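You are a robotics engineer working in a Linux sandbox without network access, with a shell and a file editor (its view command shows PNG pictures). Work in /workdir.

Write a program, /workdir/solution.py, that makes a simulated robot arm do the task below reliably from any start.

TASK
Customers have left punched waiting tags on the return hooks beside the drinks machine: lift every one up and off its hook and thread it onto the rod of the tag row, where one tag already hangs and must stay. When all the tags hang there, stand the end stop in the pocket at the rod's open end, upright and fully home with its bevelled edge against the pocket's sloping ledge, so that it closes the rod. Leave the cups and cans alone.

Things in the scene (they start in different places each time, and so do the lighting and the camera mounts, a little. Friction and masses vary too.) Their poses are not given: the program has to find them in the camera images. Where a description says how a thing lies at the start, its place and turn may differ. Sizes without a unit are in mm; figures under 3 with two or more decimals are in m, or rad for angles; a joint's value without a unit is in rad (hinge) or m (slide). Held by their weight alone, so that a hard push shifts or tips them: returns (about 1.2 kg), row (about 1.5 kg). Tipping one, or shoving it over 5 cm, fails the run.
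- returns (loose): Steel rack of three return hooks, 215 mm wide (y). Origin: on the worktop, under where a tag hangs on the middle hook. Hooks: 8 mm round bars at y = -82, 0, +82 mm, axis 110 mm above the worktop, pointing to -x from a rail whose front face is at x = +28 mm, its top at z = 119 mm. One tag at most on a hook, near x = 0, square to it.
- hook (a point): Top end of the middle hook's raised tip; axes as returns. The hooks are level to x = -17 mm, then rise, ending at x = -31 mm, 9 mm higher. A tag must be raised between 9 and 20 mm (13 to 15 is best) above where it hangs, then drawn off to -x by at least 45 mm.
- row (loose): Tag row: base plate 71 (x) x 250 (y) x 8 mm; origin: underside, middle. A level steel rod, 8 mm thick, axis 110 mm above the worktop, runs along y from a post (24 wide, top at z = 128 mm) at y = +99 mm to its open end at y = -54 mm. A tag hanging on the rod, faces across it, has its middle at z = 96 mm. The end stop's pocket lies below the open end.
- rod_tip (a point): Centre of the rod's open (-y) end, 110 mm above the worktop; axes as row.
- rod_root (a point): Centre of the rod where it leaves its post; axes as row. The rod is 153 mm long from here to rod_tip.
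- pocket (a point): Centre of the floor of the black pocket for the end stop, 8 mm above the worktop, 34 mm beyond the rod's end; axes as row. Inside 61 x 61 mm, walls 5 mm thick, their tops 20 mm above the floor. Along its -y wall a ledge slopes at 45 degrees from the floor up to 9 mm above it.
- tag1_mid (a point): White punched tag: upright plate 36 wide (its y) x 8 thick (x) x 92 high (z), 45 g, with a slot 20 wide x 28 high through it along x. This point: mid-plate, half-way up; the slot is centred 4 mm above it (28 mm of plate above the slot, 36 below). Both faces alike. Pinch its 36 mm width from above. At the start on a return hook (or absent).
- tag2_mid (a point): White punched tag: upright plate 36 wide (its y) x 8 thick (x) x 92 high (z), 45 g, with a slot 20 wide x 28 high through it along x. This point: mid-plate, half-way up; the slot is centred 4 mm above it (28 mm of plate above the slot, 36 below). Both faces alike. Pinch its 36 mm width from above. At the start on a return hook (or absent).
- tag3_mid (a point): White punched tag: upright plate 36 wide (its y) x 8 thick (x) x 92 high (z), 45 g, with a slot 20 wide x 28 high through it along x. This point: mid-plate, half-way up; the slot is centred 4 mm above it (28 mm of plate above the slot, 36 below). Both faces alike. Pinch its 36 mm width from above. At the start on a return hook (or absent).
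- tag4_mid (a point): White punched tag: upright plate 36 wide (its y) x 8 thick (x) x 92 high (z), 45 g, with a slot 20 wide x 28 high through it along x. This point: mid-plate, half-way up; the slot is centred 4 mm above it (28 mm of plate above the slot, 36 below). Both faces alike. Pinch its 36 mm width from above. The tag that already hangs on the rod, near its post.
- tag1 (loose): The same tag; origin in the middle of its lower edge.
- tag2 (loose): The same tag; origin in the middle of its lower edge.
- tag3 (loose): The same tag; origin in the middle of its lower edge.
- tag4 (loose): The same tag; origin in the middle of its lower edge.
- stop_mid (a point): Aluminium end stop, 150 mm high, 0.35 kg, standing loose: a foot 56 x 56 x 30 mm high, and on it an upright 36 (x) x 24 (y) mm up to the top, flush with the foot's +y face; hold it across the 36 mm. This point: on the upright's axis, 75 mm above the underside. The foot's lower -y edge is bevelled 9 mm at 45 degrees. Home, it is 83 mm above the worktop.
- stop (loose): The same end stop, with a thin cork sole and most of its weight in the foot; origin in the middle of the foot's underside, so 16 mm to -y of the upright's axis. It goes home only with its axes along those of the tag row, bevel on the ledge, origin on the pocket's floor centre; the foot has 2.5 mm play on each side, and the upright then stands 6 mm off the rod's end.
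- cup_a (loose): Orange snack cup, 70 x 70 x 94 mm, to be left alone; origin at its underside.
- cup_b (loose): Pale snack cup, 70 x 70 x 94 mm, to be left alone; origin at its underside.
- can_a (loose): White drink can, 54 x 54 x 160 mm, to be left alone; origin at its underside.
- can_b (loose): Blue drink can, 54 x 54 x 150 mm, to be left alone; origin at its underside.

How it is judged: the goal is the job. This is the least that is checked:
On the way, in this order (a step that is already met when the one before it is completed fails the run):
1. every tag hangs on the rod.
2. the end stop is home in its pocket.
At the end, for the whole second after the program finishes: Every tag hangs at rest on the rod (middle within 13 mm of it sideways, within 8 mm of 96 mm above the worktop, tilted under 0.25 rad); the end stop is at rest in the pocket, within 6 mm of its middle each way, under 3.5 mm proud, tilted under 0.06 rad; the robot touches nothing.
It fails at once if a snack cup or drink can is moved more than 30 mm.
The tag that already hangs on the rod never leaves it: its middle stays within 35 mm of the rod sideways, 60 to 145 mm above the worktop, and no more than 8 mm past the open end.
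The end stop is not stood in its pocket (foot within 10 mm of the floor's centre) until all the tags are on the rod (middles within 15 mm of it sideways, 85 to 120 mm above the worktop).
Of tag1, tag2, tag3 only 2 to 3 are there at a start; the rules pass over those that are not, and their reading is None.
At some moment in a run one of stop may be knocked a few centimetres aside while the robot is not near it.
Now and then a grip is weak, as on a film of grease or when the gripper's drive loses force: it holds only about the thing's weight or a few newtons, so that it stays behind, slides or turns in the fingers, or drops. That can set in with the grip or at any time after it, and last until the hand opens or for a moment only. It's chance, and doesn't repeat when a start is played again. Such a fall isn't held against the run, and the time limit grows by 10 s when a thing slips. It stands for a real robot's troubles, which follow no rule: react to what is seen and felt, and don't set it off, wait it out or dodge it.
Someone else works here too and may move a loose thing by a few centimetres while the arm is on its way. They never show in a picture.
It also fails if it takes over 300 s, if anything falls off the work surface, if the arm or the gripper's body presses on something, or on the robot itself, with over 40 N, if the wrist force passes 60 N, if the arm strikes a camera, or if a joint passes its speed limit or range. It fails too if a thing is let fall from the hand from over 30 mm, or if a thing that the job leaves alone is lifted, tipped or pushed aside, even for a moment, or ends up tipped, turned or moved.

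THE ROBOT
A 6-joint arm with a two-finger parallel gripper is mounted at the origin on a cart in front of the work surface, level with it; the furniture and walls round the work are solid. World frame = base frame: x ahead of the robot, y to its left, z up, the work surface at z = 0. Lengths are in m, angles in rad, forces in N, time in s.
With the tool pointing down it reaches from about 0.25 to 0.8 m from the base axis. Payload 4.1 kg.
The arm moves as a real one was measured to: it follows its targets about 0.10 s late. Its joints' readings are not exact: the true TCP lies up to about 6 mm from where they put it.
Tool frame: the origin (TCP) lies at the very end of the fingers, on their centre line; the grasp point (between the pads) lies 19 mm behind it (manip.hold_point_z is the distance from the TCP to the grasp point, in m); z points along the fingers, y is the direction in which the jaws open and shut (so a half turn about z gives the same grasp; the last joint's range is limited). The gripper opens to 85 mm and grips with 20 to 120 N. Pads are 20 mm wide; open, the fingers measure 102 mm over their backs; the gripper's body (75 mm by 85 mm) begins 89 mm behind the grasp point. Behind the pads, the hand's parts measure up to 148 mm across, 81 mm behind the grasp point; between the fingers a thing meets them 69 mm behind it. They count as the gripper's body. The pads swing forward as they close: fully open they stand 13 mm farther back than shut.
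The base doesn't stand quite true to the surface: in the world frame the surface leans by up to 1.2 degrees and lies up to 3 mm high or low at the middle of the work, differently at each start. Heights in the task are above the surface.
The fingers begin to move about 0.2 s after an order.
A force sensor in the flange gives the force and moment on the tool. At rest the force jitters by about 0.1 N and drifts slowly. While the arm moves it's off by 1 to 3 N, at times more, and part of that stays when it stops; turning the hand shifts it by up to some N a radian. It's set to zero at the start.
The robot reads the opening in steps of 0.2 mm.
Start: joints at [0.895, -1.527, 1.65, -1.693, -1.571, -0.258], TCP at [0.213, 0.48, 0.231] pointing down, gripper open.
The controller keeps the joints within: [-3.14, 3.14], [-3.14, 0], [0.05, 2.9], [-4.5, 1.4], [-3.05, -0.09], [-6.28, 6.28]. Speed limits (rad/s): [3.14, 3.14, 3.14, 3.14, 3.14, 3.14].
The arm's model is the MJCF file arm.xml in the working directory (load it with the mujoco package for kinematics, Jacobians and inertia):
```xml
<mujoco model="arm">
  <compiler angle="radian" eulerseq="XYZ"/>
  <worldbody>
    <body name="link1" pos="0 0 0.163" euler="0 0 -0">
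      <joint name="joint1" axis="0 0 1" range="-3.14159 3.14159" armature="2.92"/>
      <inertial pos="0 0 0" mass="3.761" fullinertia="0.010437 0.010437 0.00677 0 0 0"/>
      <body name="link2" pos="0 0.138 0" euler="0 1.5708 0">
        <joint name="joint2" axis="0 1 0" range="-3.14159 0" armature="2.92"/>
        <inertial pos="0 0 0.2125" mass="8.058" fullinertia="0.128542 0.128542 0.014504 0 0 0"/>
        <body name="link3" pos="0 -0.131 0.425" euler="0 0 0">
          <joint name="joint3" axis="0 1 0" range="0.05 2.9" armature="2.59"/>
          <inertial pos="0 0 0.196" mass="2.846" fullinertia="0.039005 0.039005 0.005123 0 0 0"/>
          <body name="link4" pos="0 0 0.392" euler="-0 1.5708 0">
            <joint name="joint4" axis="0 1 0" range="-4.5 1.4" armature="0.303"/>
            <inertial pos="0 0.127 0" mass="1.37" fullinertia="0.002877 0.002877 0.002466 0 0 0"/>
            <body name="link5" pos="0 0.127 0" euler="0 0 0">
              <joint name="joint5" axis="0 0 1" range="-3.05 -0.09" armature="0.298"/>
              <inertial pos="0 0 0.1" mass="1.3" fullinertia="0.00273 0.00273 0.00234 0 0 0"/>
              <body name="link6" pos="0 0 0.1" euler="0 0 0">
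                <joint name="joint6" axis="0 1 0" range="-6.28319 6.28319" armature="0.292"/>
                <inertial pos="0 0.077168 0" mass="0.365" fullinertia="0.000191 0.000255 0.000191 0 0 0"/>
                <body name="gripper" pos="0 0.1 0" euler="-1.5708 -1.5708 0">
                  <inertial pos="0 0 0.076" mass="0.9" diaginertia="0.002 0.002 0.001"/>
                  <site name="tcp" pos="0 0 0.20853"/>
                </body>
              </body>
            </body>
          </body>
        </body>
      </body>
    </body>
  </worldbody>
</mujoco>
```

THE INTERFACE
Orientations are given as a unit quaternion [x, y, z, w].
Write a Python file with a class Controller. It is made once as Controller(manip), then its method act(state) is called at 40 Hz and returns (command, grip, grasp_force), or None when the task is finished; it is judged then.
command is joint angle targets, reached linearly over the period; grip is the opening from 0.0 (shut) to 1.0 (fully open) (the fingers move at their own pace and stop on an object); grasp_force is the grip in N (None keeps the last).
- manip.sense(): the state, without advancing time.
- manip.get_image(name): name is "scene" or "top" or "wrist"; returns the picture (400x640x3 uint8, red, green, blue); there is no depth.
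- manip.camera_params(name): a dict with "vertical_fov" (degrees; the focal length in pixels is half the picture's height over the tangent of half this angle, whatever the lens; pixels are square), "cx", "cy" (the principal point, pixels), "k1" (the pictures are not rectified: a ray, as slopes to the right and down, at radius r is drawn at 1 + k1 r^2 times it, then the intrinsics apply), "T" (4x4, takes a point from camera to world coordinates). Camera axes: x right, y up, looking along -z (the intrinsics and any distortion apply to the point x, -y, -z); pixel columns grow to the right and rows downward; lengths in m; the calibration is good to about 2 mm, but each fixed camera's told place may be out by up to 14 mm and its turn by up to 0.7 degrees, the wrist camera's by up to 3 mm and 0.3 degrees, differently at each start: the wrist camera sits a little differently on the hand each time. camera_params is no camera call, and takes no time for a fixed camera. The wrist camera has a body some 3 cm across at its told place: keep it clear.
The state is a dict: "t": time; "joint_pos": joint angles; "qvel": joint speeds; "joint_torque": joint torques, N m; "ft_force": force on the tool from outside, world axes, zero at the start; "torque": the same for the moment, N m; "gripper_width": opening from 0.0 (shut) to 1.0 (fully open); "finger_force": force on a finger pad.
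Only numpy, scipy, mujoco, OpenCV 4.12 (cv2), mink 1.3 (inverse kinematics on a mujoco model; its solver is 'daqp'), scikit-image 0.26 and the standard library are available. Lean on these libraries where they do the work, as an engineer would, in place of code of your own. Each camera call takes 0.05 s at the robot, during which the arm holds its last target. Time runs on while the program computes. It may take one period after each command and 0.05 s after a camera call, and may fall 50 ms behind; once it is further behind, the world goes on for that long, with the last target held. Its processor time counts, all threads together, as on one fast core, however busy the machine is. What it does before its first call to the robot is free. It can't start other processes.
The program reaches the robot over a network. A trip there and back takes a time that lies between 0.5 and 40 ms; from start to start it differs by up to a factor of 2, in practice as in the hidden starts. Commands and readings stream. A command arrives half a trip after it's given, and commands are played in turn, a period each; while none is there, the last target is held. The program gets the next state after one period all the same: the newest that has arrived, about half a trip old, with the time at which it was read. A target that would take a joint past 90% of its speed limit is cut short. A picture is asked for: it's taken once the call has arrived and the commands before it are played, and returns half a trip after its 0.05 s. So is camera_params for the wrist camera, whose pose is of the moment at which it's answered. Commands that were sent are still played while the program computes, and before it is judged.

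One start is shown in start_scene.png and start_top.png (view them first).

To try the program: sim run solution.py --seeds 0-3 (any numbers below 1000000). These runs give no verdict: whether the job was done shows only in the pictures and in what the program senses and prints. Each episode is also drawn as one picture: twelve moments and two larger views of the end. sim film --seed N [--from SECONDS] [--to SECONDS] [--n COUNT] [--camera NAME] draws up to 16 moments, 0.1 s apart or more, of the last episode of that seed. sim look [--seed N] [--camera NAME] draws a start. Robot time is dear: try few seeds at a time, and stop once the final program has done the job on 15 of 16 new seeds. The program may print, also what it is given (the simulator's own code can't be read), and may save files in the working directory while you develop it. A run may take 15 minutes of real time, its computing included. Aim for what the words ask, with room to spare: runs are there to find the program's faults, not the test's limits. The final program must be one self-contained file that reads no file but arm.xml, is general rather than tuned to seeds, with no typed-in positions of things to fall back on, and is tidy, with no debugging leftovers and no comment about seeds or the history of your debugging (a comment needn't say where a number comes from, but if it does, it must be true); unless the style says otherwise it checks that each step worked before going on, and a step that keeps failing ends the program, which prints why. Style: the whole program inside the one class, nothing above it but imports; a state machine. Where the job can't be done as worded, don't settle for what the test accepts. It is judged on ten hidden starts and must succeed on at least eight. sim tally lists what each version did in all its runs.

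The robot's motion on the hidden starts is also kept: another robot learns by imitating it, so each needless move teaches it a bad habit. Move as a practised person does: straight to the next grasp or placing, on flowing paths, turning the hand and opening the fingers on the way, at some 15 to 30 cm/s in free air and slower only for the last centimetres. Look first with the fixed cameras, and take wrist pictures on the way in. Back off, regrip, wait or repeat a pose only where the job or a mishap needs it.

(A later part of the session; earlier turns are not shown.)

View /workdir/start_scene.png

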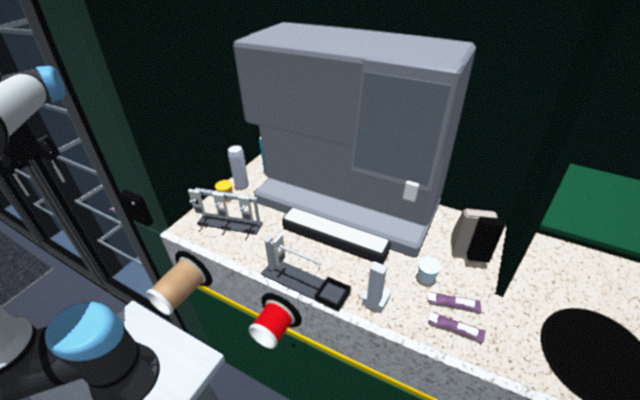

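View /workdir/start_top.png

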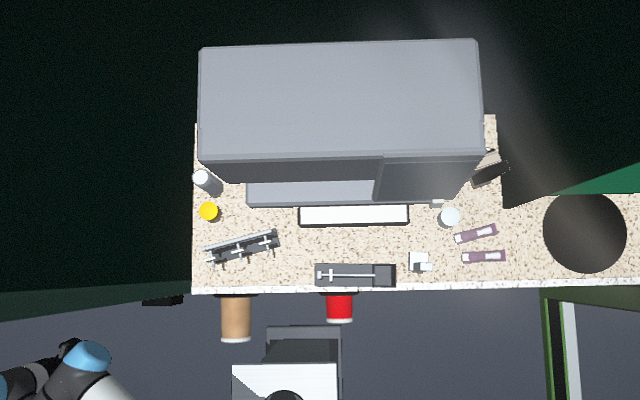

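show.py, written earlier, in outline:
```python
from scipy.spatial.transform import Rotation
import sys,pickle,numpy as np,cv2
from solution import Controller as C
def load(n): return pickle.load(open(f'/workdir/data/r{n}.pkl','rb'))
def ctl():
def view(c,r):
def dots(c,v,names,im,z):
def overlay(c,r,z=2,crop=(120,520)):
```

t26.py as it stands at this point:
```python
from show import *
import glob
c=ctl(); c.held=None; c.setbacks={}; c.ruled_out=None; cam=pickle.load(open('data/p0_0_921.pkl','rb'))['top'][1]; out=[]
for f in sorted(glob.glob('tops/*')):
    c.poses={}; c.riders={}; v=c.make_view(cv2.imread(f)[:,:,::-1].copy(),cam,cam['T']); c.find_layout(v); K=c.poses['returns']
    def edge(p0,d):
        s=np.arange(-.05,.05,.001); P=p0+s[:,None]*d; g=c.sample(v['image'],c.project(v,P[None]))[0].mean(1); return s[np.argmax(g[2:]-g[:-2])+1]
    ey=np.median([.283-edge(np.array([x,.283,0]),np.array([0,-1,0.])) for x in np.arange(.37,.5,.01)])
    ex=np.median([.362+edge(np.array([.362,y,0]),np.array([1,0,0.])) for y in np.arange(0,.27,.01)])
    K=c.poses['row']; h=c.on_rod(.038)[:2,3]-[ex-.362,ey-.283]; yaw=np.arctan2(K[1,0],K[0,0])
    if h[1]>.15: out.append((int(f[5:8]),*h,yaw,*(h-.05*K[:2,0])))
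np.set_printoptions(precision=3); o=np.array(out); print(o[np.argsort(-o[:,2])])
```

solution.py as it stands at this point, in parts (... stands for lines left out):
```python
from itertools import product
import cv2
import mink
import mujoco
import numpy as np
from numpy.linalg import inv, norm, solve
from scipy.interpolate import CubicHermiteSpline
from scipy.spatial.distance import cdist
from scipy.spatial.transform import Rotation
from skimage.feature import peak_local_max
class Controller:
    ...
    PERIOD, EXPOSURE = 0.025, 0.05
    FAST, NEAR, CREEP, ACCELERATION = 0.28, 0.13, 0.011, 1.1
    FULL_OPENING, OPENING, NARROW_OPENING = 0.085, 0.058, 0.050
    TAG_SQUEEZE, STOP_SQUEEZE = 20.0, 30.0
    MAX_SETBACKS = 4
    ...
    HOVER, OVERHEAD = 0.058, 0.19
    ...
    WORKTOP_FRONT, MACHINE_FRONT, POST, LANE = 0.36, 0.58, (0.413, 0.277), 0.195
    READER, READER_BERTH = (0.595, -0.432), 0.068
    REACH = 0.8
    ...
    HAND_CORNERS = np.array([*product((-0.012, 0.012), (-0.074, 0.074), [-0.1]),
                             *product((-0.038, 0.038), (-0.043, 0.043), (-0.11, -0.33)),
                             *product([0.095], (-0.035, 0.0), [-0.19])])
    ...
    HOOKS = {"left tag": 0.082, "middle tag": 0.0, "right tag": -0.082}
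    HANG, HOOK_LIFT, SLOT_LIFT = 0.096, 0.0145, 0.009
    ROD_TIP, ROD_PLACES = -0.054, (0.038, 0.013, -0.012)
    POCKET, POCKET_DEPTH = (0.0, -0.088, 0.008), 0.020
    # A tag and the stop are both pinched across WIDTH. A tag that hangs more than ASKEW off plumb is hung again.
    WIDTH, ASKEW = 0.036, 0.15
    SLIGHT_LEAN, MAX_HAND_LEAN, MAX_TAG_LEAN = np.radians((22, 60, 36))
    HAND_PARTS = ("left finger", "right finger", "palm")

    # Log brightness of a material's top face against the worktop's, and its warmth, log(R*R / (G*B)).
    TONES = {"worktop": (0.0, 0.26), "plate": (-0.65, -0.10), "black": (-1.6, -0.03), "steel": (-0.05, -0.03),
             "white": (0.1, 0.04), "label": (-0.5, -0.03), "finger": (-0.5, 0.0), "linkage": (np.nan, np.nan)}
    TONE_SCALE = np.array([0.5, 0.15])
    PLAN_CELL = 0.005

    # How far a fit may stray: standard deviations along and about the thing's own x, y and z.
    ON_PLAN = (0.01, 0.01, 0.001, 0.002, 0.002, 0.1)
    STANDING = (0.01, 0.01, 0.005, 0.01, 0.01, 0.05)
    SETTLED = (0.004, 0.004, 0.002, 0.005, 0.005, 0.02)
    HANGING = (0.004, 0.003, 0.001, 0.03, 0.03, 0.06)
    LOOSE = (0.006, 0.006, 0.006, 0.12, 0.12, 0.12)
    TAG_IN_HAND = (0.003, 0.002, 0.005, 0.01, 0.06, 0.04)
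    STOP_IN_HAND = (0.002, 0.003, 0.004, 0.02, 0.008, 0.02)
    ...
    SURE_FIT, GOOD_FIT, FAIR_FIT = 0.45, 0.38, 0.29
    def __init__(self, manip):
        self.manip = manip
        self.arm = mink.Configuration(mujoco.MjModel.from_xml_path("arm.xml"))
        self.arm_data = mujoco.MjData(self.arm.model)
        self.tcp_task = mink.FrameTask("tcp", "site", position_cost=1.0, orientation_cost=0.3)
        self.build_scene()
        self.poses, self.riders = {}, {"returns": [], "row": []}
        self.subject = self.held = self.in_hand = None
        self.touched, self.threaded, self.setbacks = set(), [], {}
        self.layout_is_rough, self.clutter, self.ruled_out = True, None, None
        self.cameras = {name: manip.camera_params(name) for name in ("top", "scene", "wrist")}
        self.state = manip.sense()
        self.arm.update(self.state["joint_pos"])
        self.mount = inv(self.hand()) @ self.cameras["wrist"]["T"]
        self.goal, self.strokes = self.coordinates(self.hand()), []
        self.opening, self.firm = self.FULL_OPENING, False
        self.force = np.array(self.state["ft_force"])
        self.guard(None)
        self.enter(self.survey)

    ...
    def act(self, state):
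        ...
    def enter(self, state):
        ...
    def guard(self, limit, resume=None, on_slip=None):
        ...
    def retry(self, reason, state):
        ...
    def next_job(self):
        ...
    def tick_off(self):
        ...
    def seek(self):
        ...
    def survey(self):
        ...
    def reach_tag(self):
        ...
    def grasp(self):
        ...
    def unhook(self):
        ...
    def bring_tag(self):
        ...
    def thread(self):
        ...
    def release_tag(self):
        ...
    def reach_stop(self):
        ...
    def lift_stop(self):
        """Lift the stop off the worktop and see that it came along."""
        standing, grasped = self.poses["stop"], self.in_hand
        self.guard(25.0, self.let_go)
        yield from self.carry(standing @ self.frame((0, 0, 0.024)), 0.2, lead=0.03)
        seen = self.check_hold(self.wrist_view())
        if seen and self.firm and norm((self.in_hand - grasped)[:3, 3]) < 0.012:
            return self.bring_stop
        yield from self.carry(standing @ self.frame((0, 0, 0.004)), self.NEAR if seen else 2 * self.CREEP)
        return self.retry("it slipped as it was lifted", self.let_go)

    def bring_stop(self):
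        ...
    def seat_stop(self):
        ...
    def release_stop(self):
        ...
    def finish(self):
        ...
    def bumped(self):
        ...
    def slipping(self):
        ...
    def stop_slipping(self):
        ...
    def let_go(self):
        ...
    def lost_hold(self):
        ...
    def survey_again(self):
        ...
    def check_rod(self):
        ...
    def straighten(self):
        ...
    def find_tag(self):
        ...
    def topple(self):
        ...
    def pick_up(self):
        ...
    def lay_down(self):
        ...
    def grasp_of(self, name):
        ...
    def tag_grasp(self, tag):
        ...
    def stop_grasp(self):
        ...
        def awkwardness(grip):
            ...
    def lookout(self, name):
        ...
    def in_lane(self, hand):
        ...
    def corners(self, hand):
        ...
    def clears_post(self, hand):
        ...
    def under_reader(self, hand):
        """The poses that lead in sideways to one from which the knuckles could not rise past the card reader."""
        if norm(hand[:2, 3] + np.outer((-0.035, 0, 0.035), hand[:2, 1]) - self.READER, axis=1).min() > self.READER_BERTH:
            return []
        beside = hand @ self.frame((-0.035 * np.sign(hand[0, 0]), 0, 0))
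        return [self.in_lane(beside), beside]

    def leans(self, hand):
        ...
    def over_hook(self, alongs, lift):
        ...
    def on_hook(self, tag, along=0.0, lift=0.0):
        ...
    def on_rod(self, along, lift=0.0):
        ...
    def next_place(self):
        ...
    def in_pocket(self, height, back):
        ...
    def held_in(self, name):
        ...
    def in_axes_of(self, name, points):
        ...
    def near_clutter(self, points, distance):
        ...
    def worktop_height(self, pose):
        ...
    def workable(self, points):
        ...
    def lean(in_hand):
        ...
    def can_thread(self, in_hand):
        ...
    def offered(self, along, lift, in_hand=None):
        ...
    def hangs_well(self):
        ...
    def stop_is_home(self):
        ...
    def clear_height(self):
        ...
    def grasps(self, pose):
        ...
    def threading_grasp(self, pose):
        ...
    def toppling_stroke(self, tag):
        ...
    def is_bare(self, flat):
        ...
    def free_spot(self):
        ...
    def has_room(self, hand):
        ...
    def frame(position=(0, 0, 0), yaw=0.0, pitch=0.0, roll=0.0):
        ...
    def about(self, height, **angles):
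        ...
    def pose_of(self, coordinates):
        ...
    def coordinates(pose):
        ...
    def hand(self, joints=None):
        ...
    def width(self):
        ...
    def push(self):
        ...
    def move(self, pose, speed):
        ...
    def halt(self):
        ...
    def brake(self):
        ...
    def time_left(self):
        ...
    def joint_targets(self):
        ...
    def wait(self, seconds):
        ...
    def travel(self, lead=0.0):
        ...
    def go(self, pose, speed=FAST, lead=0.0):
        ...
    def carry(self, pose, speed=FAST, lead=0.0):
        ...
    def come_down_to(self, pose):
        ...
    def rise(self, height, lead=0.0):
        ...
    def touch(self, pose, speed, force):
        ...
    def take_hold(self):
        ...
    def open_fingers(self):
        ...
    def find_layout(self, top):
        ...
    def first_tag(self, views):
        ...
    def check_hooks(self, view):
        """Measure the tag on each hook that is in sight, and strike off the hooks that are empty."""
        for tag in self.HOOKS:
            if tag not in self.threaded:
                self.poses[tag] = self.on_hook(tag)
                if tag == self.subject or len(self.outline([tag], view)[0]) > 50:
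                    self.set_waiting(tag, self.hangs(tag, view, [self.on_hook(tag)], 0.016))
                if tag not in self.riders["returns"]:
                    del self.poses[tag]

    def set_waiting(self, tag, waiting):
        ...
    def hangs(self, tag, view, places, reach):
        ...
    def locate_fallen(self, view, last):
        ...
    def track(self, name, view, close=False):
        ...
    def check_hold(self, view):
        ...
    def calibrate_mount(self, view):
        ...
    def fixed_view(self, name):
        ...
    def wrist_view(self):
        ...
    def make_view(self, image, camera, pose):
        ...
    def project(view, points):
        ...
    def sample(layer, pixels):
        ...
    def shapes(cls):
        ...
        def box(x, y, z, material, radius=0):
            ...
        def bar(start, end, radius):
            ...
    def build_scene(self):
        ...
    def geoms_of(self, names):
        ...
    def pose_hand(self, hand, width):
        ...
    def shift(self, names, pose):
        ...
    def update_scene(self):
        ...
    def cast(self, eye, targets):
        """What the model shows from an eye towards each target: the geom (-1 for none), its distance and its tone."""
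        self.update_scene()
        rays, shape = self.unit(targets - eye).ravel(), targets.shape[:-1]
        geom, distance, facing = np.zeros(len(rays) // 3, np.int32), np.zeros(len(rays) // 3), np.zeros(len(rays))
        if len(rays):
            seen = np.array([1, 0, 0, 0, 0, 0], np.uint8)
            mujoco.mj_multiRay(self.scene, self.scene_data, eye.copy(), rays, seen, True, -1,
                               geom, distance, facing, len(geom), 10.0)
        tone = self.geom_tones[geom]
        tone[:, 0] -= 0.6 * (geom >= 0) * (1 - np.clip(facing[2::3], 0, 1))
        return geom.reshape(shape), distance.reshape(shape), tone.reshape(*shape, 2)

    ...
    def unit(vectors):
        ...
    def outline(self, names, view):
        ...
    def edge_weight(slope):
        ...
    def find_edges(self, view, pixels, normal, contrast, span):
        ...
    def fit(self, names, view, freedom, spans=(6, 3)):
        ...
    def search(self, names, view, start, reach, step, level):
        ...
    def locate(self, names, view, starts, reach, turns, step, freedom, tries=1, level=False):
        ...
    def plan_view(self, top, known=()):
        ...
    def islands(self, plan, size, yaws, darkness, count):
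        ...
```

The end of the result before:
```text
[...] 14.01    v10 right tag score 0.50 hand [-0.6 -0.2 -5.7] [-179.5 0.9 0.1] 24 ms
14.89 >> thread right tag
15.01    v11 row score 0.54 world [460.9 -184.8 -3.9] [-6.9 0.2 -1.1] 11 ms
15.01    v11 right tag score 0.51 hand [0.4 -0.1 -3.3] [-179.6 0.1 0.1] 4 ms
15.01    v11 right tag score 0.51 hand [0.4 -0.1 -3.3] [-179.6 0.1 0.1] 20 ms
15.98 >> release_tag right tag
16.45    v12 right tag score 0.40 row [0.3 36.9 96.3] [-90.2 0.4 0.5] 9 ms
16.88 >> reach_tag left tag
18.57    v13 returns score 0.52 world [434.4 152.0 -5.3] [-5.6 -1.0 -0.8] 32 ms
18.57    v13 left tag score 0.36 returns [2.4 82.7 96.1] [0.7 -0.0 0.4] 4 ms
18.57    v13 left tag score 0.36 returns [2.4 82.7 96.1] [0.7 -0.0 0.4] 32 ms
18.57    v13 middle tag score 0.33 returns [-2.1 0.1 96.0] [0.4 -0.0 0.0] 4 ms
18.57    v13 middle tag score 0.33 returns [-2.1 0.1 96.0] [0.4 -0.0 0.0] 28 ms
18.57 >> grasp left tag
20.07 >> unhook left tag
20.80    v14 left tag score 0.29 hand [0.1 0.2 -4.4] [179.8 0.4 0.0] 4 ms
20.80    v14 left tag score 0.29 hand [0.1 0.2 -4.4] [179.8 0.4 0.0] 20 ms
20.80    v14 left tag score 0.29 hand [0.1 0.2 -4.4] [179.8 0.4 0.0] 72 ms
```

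```bash
cd /workdir && python3 - <<'E'
s=open('solution.py').read()
def rep(a,b):
    global s
    assert s.count(a)==1,(s.count(a),a)
    s=s.replace(a,b)
rep("standing @ self.frame((0, 0, 0.024)), 0.2, lead=0.03)","standing @ self.frame((0, 0, 0.015)), 0.2)")
rep("norm((self.in_hand - grasped)[:3, 3]) < 0.012:","norm((self.in_hand - grasped)[:3, 3]) < 0.009:")
rep('''        if norm(hand[:2, 3] + np.outer((-0.035, 0, 0.035), hand[:2, 1]) - self.READER, axis=1).min() > self.READER_BERTH:
            return []
        beside = hand @ self.frame((-0.035 * np.sign(hand[0, 0]), 0, 0))
''','''        across = hand[:2, 3] + np.outer((-0.035, 0, 0.035), hand[:2, 1])
        if norm(across - self.READER, axis=1).min() > self.READER_BERTH:
            return []
        beside = self.frame((*-0.035 * np.sign(hand[0, 0]) * hand[:2, 0], 0)) @ hand
''')
open('solution.py','w').write(s)
from show import *
c=ctl(); D=load(7483)
ims=[]
for i in (3,13,14):
    r=D['views'][i]; o=overlay(c,r,3,(120,520))[330:900]; raw=cv2.resize(r['im'][:,120:520,::-1],None,fx=3,fy=3,interpolation=cv2.INTER_CUBIC)[330:900]
    ims+=[o] if i!=13 else [o,raw]
sheet(ims,2,'a0.png')
E
```

View /workdir/a0.png

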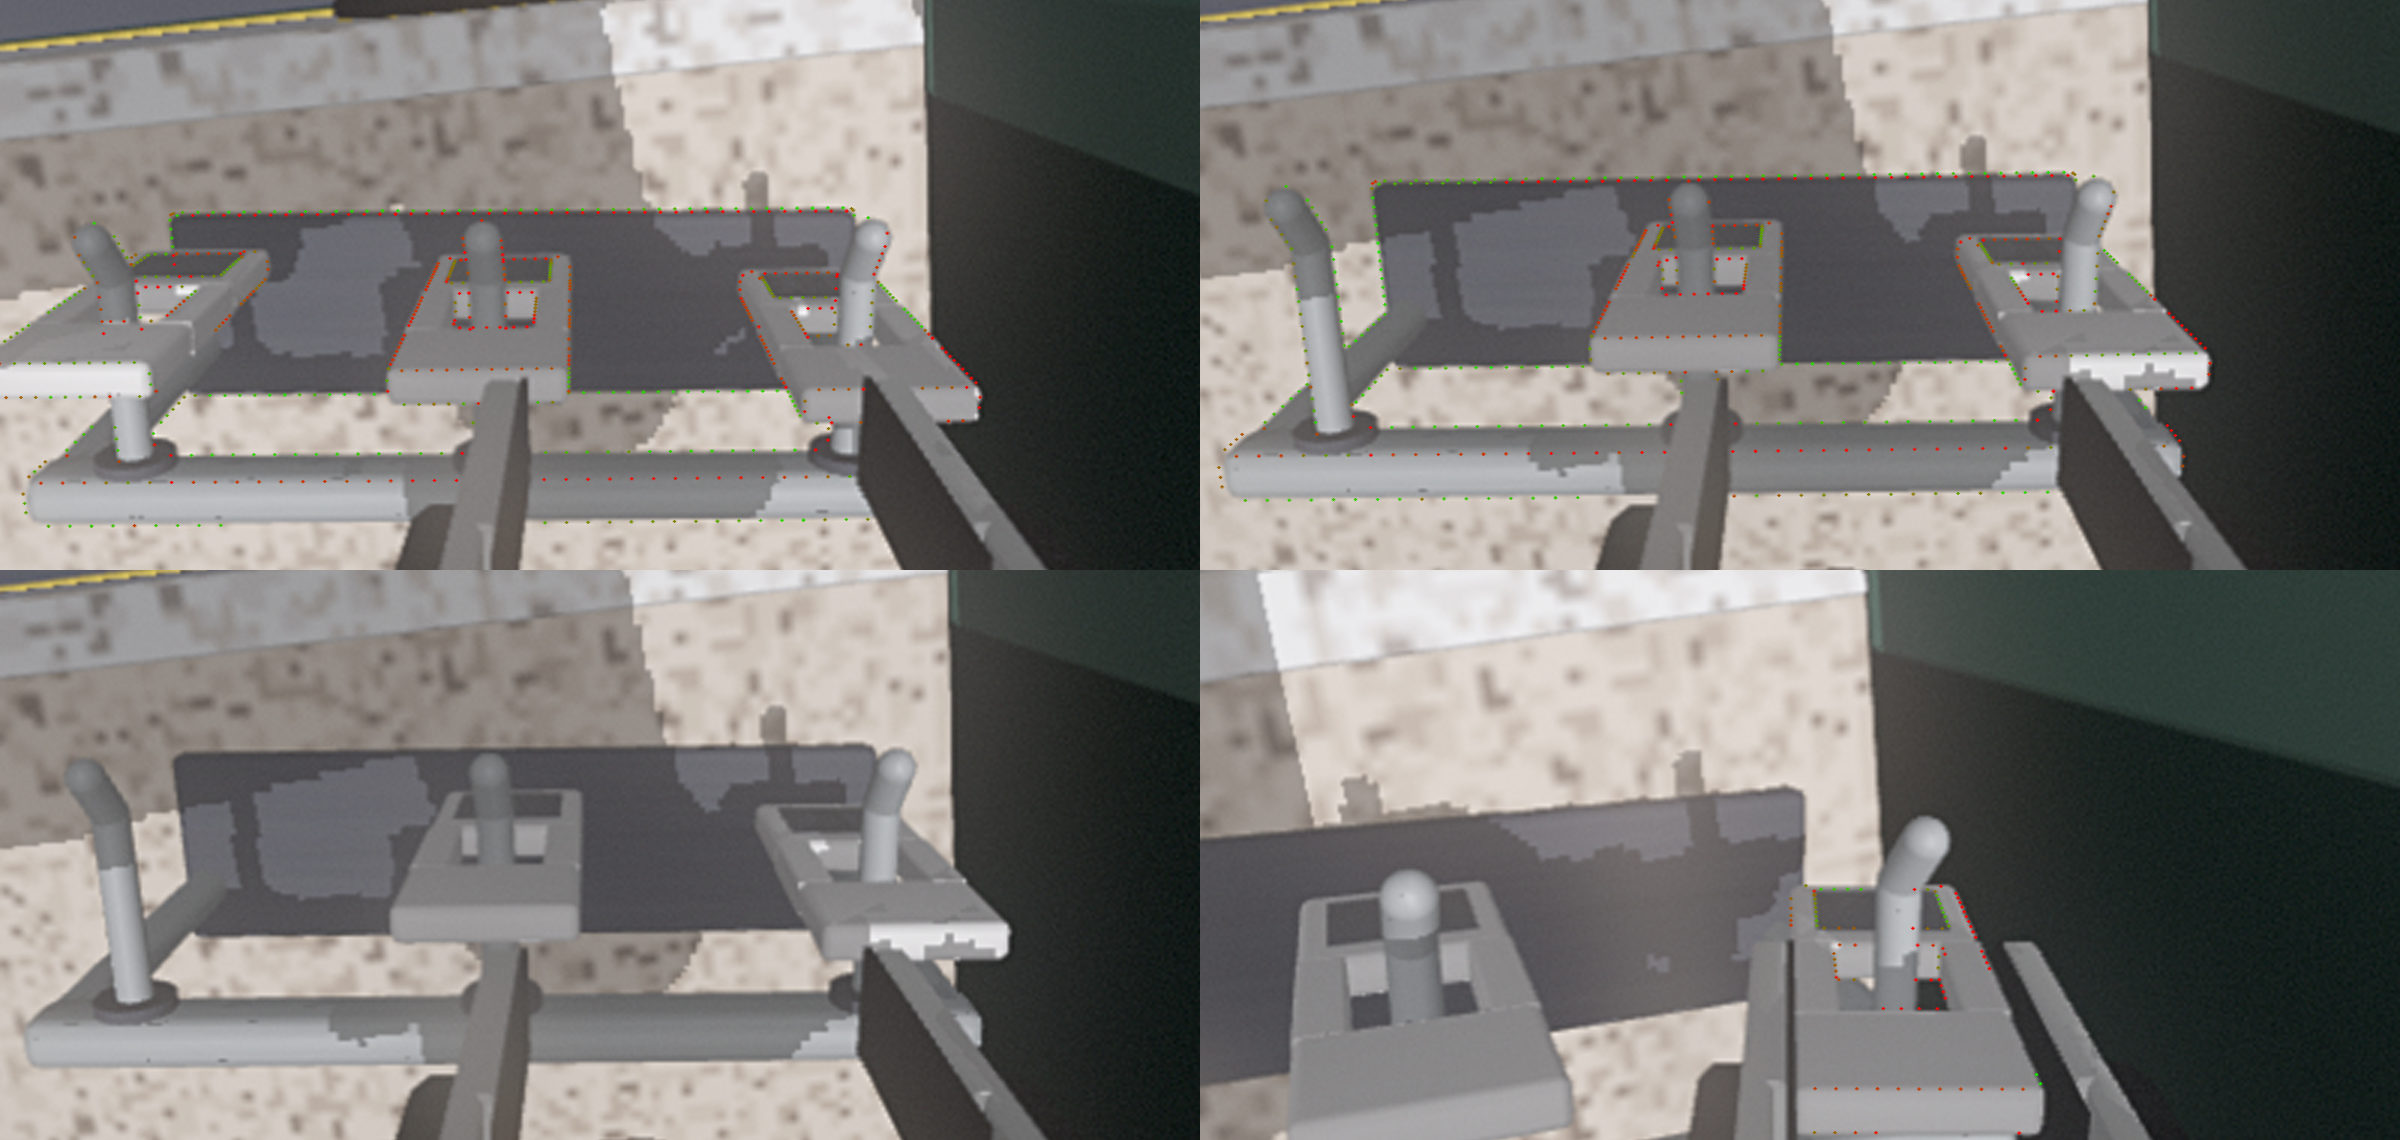

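```bash
cd /workdir && cat > t26.py <<'E'
from show import *
import glob,time
from multiprocessing import Pool
def cases():
    out=[]
    for f in sorted(glob.glob('data/r*.pkl')):
        pid=f[6:-4]; D=load(pid); ev=[e.split() for e in D['ev'] if '>>' in e]
        ev=[(float(e[0]),e[2],' '.join(e[3:])) for e in ev]
        done=any(e[1]=='finish' for e in ev); mishap=min([e[0] for e in ev if e[1] in('lost_hold','find_tag','bumped')]+[1e9])
        for i,r in enumerate(D['views']):
            if r['t']>mishap or not r['fits'] or 'left finger' not in r['before'] or not all(k in c.edges for k in r['before']): continue
            if r['state']=='reach_tag' and r['fits'][0][2]>.38:
                truth={}
                for tag in C.HOOKS:
                    gone=any(e[1]=='bring_tag' and e[2]==tag and e[0]<r['t'] for e in ev); later=any(e[1]=='unhook' and e[2]==tag and e[0]>r['t'] for e in ev)
                    truth[tag]=False if gone else True if later or pid=='7483' else False if done else None
                out.append(('hook',pid,i,r,truth))
            elif r['state'] in('unhook','bring_tag','thread') and r['held']: out.append(('hand',pid,i,r,None))
            elif r['state']=='release_tag': out.append(('rod',pid,i,r,None))
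    return out
c=ctl(); K=cases()
def run(k):
    kind,pid,i,r,truth=K[k]; v=view(c,r); res=[]
    if kind=='hook':
        v['least points']=60
        for tag,t in truth.items():
            if t is None: continue
            c.poses={n:p for n,p in r['fits'][0][1].items() if n not in C.HOOKS}
            c.poses.update({n:c.on_hook(n) for n in C.HOOKS if truth[n] or n==tag})
            if len(c.outline([tag],v)[0])<=50: continue
            s=c.locate([tag],v,[c.on_hook(tag)],(.016,.004,0),[0],.002,c.HANGING,tries=3); P=c.poses[tag]
            s2=c.locate([tag],v,[c.on_hook(tag)@c.frame(roll=a) for a in .19*np.arange(-2,3)],(.016,.004,0),(-.2,0,.2),.002,c.HANGING,tries=3) if not t else 0
            res.append(('present' if t else 'empty',max(s,s2),pid,i,tag))
    else:
        tag=r['held'] or r['subject']; F=[f for f in r['fits'] if f[0][0]==tag]
        if F:
            c.poses=dict(F[-1][1]); res.append((kind,c.fit([tag],v,c.TAG_IN_HAND if kind=='hand' else c.HANGING),pid,i,tag))
    return res
def evaluate(show=False):
    c.build_scene()
    with Pool(4) as p: R=sum(p.map(run,range(len(K))),[])
    line=''
    for kind in('present','empty','hand','rod'):
        s=np.array([r[1] for r in R if r[0]==kind]); line+=f' {kind}({len(s)}) '+str(np.percentile(s,[100,99,95,50] if kind=='empty' else [0,1,5,50]))
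        if show: print(kind,[(round(r[1],2),*r[2:]) for r in sorted([r for r in R if r[0]==kind],key=lambda r:-r[1] if kind=='empty' else r[1])[:6]])
    print(line,flush=True)
if __name__=='__main__':
    evaluate(True); T=dict(C.TONES)
    for ch in ({'white':(.3,.04)},{'white':(.5,.04)},{'white':(.3,.0)},{'white':(.3,.04),'label':(-.3,-.03)},{'white':(.3,.04),'plate':(-.8,-.07)},{'plate':(-.9,-.07)}):
        C.TONES={**T,**ch}; print(ch); evaluate()
E
time OMP_NUM_THREADS=1 OPENBLAS_NUM_THREADS=1 python3 t26.py
```

```text
present [(np.float64(0.3), '7483', 3, 'middle tag'), (np.float64(0.32), '7483', 3, 'left tag'), (np.float64(0.33), '7483', 13, 'middle tag'), (np.float64(0.36), '7483', 13, 'left tag'), (np.float64(0.36), '7483', 4, 'right tag'), (np.float64(0.37), '7483', 6, 'right tag')]
empty [(np.float64(0.28), '7260', 17, 'left tag'), (np.float64(0.28), '2384', 8, 'left tag'), (np.float64(0.28), '6921', 13, 'left tag'), (np.float64(0.28), '6420', 13, 'left tag'), (np.float64(0.27), '5572', 8, 'left tag'), (np.float64(0.27), '7486', 13, 'left tag')]
hand [(np.float64(0.21), '5573', 5, 'left tag'), (np.float64(0.23), '2512', 5, 'middle tag'), (np.float64(0.27), '4630', 5, 'left tag'), (np.float64(0.3), '7483', 14, 'left tag'), (np.float64(0.43), '7483', 7, 'right tag'), (np.float64(0.45), '7490', 9, 'middle tag')]
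rod [(np.float64(0.38), '2428', 7, 'middle tag'), (np.float64(0.4), '7483', 12, 'right tag'), (np.float64(0.41), '7260', 7, 'middle tag'), (np.float64(0.43), '6921', 7, 'middle tag'), (np.float64(0.43), '6420', 7, 'middle tag'), (np.float64(0.43), '5726', 10, 'middle tag')]
 present(136) [0.3  0.32 0.38 0.55] empty(67) [0.28 0.28 0.28 0.18] hand(200) [0.21 0.27 0.47 0.56] rod(57) [0.38 0.39 0.42 0.55]
{'white': (0.3, 0.04)}
 present(136) [0.37 0.38 0.42 0.54] empty(67) [0.28 0.26 0.24 0.18] hand(200) [0.2  0.27 0.45 0.55] rod(57) [0.38 0.39 0.41 0.55]
{'white': (0.5, 0.04)}
 present(136) [0.37 0.39 0.41 0.53] empty(67) [0.28 0.27 0.25 0.18] hand(200) [0.2  0.28 0.45 0.54] rod(57) [0.34 0.35 0.37 0.53]
{'white': (0.3, 0.0)}
 present(136) [0.37 0.39 0.41 0.53] empty(67) [0.27 0.27 0.26 0.18] hand(200) [0.21 0.28 0.45 0.55] rod(57) [0.36 0.37 0.39 0.55]
{'white': (0.3, 0.04), 'label': (-0.3, -0.03)}
 present(136) [0.37 0.37 0.41 0.54] empty(67) [0.28 0.26 0.25 0.18] hand(200) [0.2  0.27 0.45 0.55] rod(57) [0.38 0.39 0.4  0.55]
{'white': (0.3, 0.04), 'plate': (-0.8, -0.07)}
 present(136) [0.36 0.39 0.41 0.54] empty(67) [0.26 0.26 0.24 0.18] hand(200) [0.2  0.28 0.45 0.55] rod(57) [0.34 0.35 0.37 0.54]
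{'plate': (-0.9, -0.07)}
 present(136) [0.36 0.38 0.4  0.55] empty(67) [0.28 0.28 0.27 0.18] hand(200) [0.21 0.27 0.48 0.56] rod(57) [0.38 0.38 0.38 0.55]

real	0m12.781s
user	0m39.837s
sys	0m1.271s
```

```bash
cd /workdir && python3 - <<'E'
s=open('solution.py').read()
def rep(a,b):
    global s
    assert s.count(a)==1,(s.count(a),a)
    s=s.replace(a,b)
rep('"white": (0.1, 0.04)','"white": (0.3, 0.04)')
rep('''        """Measure the tag on each hook that is in sight, and strike off the hooks that are empty."""
        for tag in self.HOOKS:
            if tag not in self.threaded:
                self.poses[tag] = self.on_hook(tag)
                if tag == self.subject or len(self.outline([tag], view)[0]) > 50:
                    self.set_waiting(tag, self.hangs(tag, view, [self.on_hook(tag)], 0.016))
''','''        """Measure the subject on its hook. Of the other hooks in sight, strike off those never seen to carry a tag."""
        for tag in self.HOOKS:
            if tag == self.subject or not (tag in self.threaded or self.seen.get(tag)):
                self.poses[tag] = self.on_hook(tag)
                if tag == self.subject or len(self.outline([tag], view)[0]) > 50:
                    self.seen[tag] = self.hangs(tag, view, [self.on_hook(tag)], 0.016)
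                    self.set_waiting(tag, self.seen[tag])
''')
rep("self.touched, self.threaded, self.setbacks = set(), [], {}","self.seen, self.touched, self.threaded, self.setbacks = {}, set(), [], {}")
rep('''        tone[:, 0] -= 0.6 *''','''        past_end = eye[1] - eye[2] * rays[1::3] / np.minimum(rays[2::3], -1e-6) > self.POST[1] + 0.006
        tone[(geom < 0) & past_end] = self.TONES["black"]
        tone[:, 0] -= 0.6 *''')
rep('''        """What the model shows from an eye towards each target: the geom (-1 for none), its distance and its tone."""
''','''        """What the model shows from an eye towards each target: the geom (-1 for none), its distance and its tone.

        Where there is no geom there is the worktop, or darkness past its left end.
        """
''')
open('solution.py','w').write(s)
E
sed -i "s/    for ch in (.*/    for ch in ():/" t26.py; OMP_NUM_THREADS=1 OPENBLAS_NUM_THREADS=1 python3 t26.py; cat t15.py | head -30; cat t14.py | head -30
```

```text
present [(np.float64(0.37), '7483', 3, 'middle tag'), (np.float64(0.39), '4937', 17, 'right tag'), (np.float64(0.39), '7483', 13, 'middle tag'), (np.float64(0.41), '2513', 3, 'middle tag'), (np.float64(0.42), '7483', 3, 'right tag'), (np.float64(0.42), '7483', 4, 'right tag')]
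empty [(np.float64(0.26), '7260', 17, 'left tag'), (np.float64(0.24), '7486', 13, 'left tag'), (np.float64(0.24), '6921', 13, 'left tag'), (np.float64(0.24), '5205', 17, 'middle tag'), (np.float64(0.23), '6420', 13, 'left tag'), (np.float64(0.23), '5726', 11, 'middle tag')]
hand [(np.float64(0.2), '5573', 5, 'left tag'), (np.float64(0.23), '2512', 5, 'middle tag'), (np.float64(0.28), '4630', 5, 'left tag'), (np.float64(0.42), '6921', 9, 'left tag'), (np.float64(0.43), '7486', 4, 'left tag'), (np.float64(0.43), '7261', 9, 'middle tag')]
rod [(np.float64(0.38), '2428', 7, 'middle tag'), (np.float64(0.39), '7260', 7, 'middle tag'), (np.float64(0.4), '2436', 7, 'left tag'), (np.float64(0.41), '4937', 9, 'left tag'), (np.float64(0.41), '6921', 7, 'middle tag'), (np.float64(0.42), '7483', 12, 'right tag')]
 present(136) [0.37 0.39 0.43 0.55] empty(67) [0.26 0.24 0.24 0.18] hand(200) [0.2  0.27 0.45 0.55] rod(57) [0.38 0.39 0.41 0.55]
from show import *
import glob,time
c=ctl(); c.held=None; c.setbacks={}; c.ruled_out=None; cam=pickle.load(open('data/p0_0_921.pkl','rb'))['top'][1]; out=[]; S=[]
P0=[pickle.load(open(f,'rb'))['top'] for f in sorted(glob.glob('data/p0*'))]
items=[('p0',*p) for p in P0]+[(f[5:8],cv2.imread(f)[:,:,::-1].copy(),cam) for f in sorted(glob.glob('tops/*'))]
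old=np.load('t12.npy')
for n,(name,im,cm) in enumerate(items):
    c.poses={}; c.riders={}; v=c.make_view(im,cm,cm['T']); ok=c.find_layout(v)
    ref=old[(old[:,0]==n)&(old[:,4]>0)][0,5:7]
    if not ok or np.linalg.norm(ref-c.poses['stop'][:2,3])>.02: print('BAD',name,ok)
    c.goal=c.coordinates(c.stop_grasp()); c.in_hand=np.linalg.inv(c.stop_grasp())@c.poses['stop']
    h=c.clear_height(); cl=c.clutter; c.clutter=cl[:0]; h0=c.clear_height(); S.append((h0,h))
    if h!=h0:
        o=cv2.resize(im[:,:,::-1],None,fx=1.5,fy=1.5)
        for q in c.project(v,cl@c.poses['row'][:3,:3].T+c.poses['row'][:3,3]): o[int(np.clip(q[1]*1.5+.5,0,599)),int(np.clip(q[0]*1.5+.5,0,959))]=(255,0,255)
        o=o[270:480,250:750].copy(); cv2.putText(o,f'{name} {h0}',(2,14),0,.5,(0,255,255),1); out.append(o)
import collections; print(collections.Counter(S)); sheet(out,4,'a1.png')
from show import *
import time,itertools
c=ctl(); ims=[]
base=c.locate
for n in map(int,sys.argv[1:]):
    D=load(n)
    for i,r in enumerate(D['views']):
        if r['state']!='find_tag': continue
        v=view(c,r); c.poses=dict(r['before']); c.subject=tag=r['subject']; c.riders={k:list(x) for k,x in r['riders'].items()}
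        last=c.poses[tag]
        for f in r['fits']:
            if f[0][0] in('row','returns','stop') and f[2]>.38: c.shift([f[0][0]],f[1][f[0][0]])
        if n<2520: last=last.copy(); last[1,3]=v['hand'][1,3]
        log=[]; im=r['im'][:,:,::-1].copy()
        def L(*a,**k):
            s=base(*a,**k); P=c.poses[tag]; log.append(f"{s:.2f} n{len(c.outline([tag],v)[0])} {P[:3,3].round(3).tolist()} tilt {np.degrees(np.arccos(P[2,2])):.0f}")
            for q in c.project(v,c.outline([tag],v)[0]): cv2.circle(im,(int(q[0]+.5),int(q[1]+.5)),1,[(0,255,0),(255,0,255),(0,0,255),(255,0,0)][len(log)-1],-1)
            return s*0
        c.locate=L; t=time.time(); c.locate_fallen(v,last); print(n,i,' | '.join(log),'%.1f s'%(time.time()-t))
        cv2.putText(im,f"{n} v{i}",(5,20),0,.7,(0,0,255),2); ims.append(im)
sheet(ims[:18],3,'a0.png')
```

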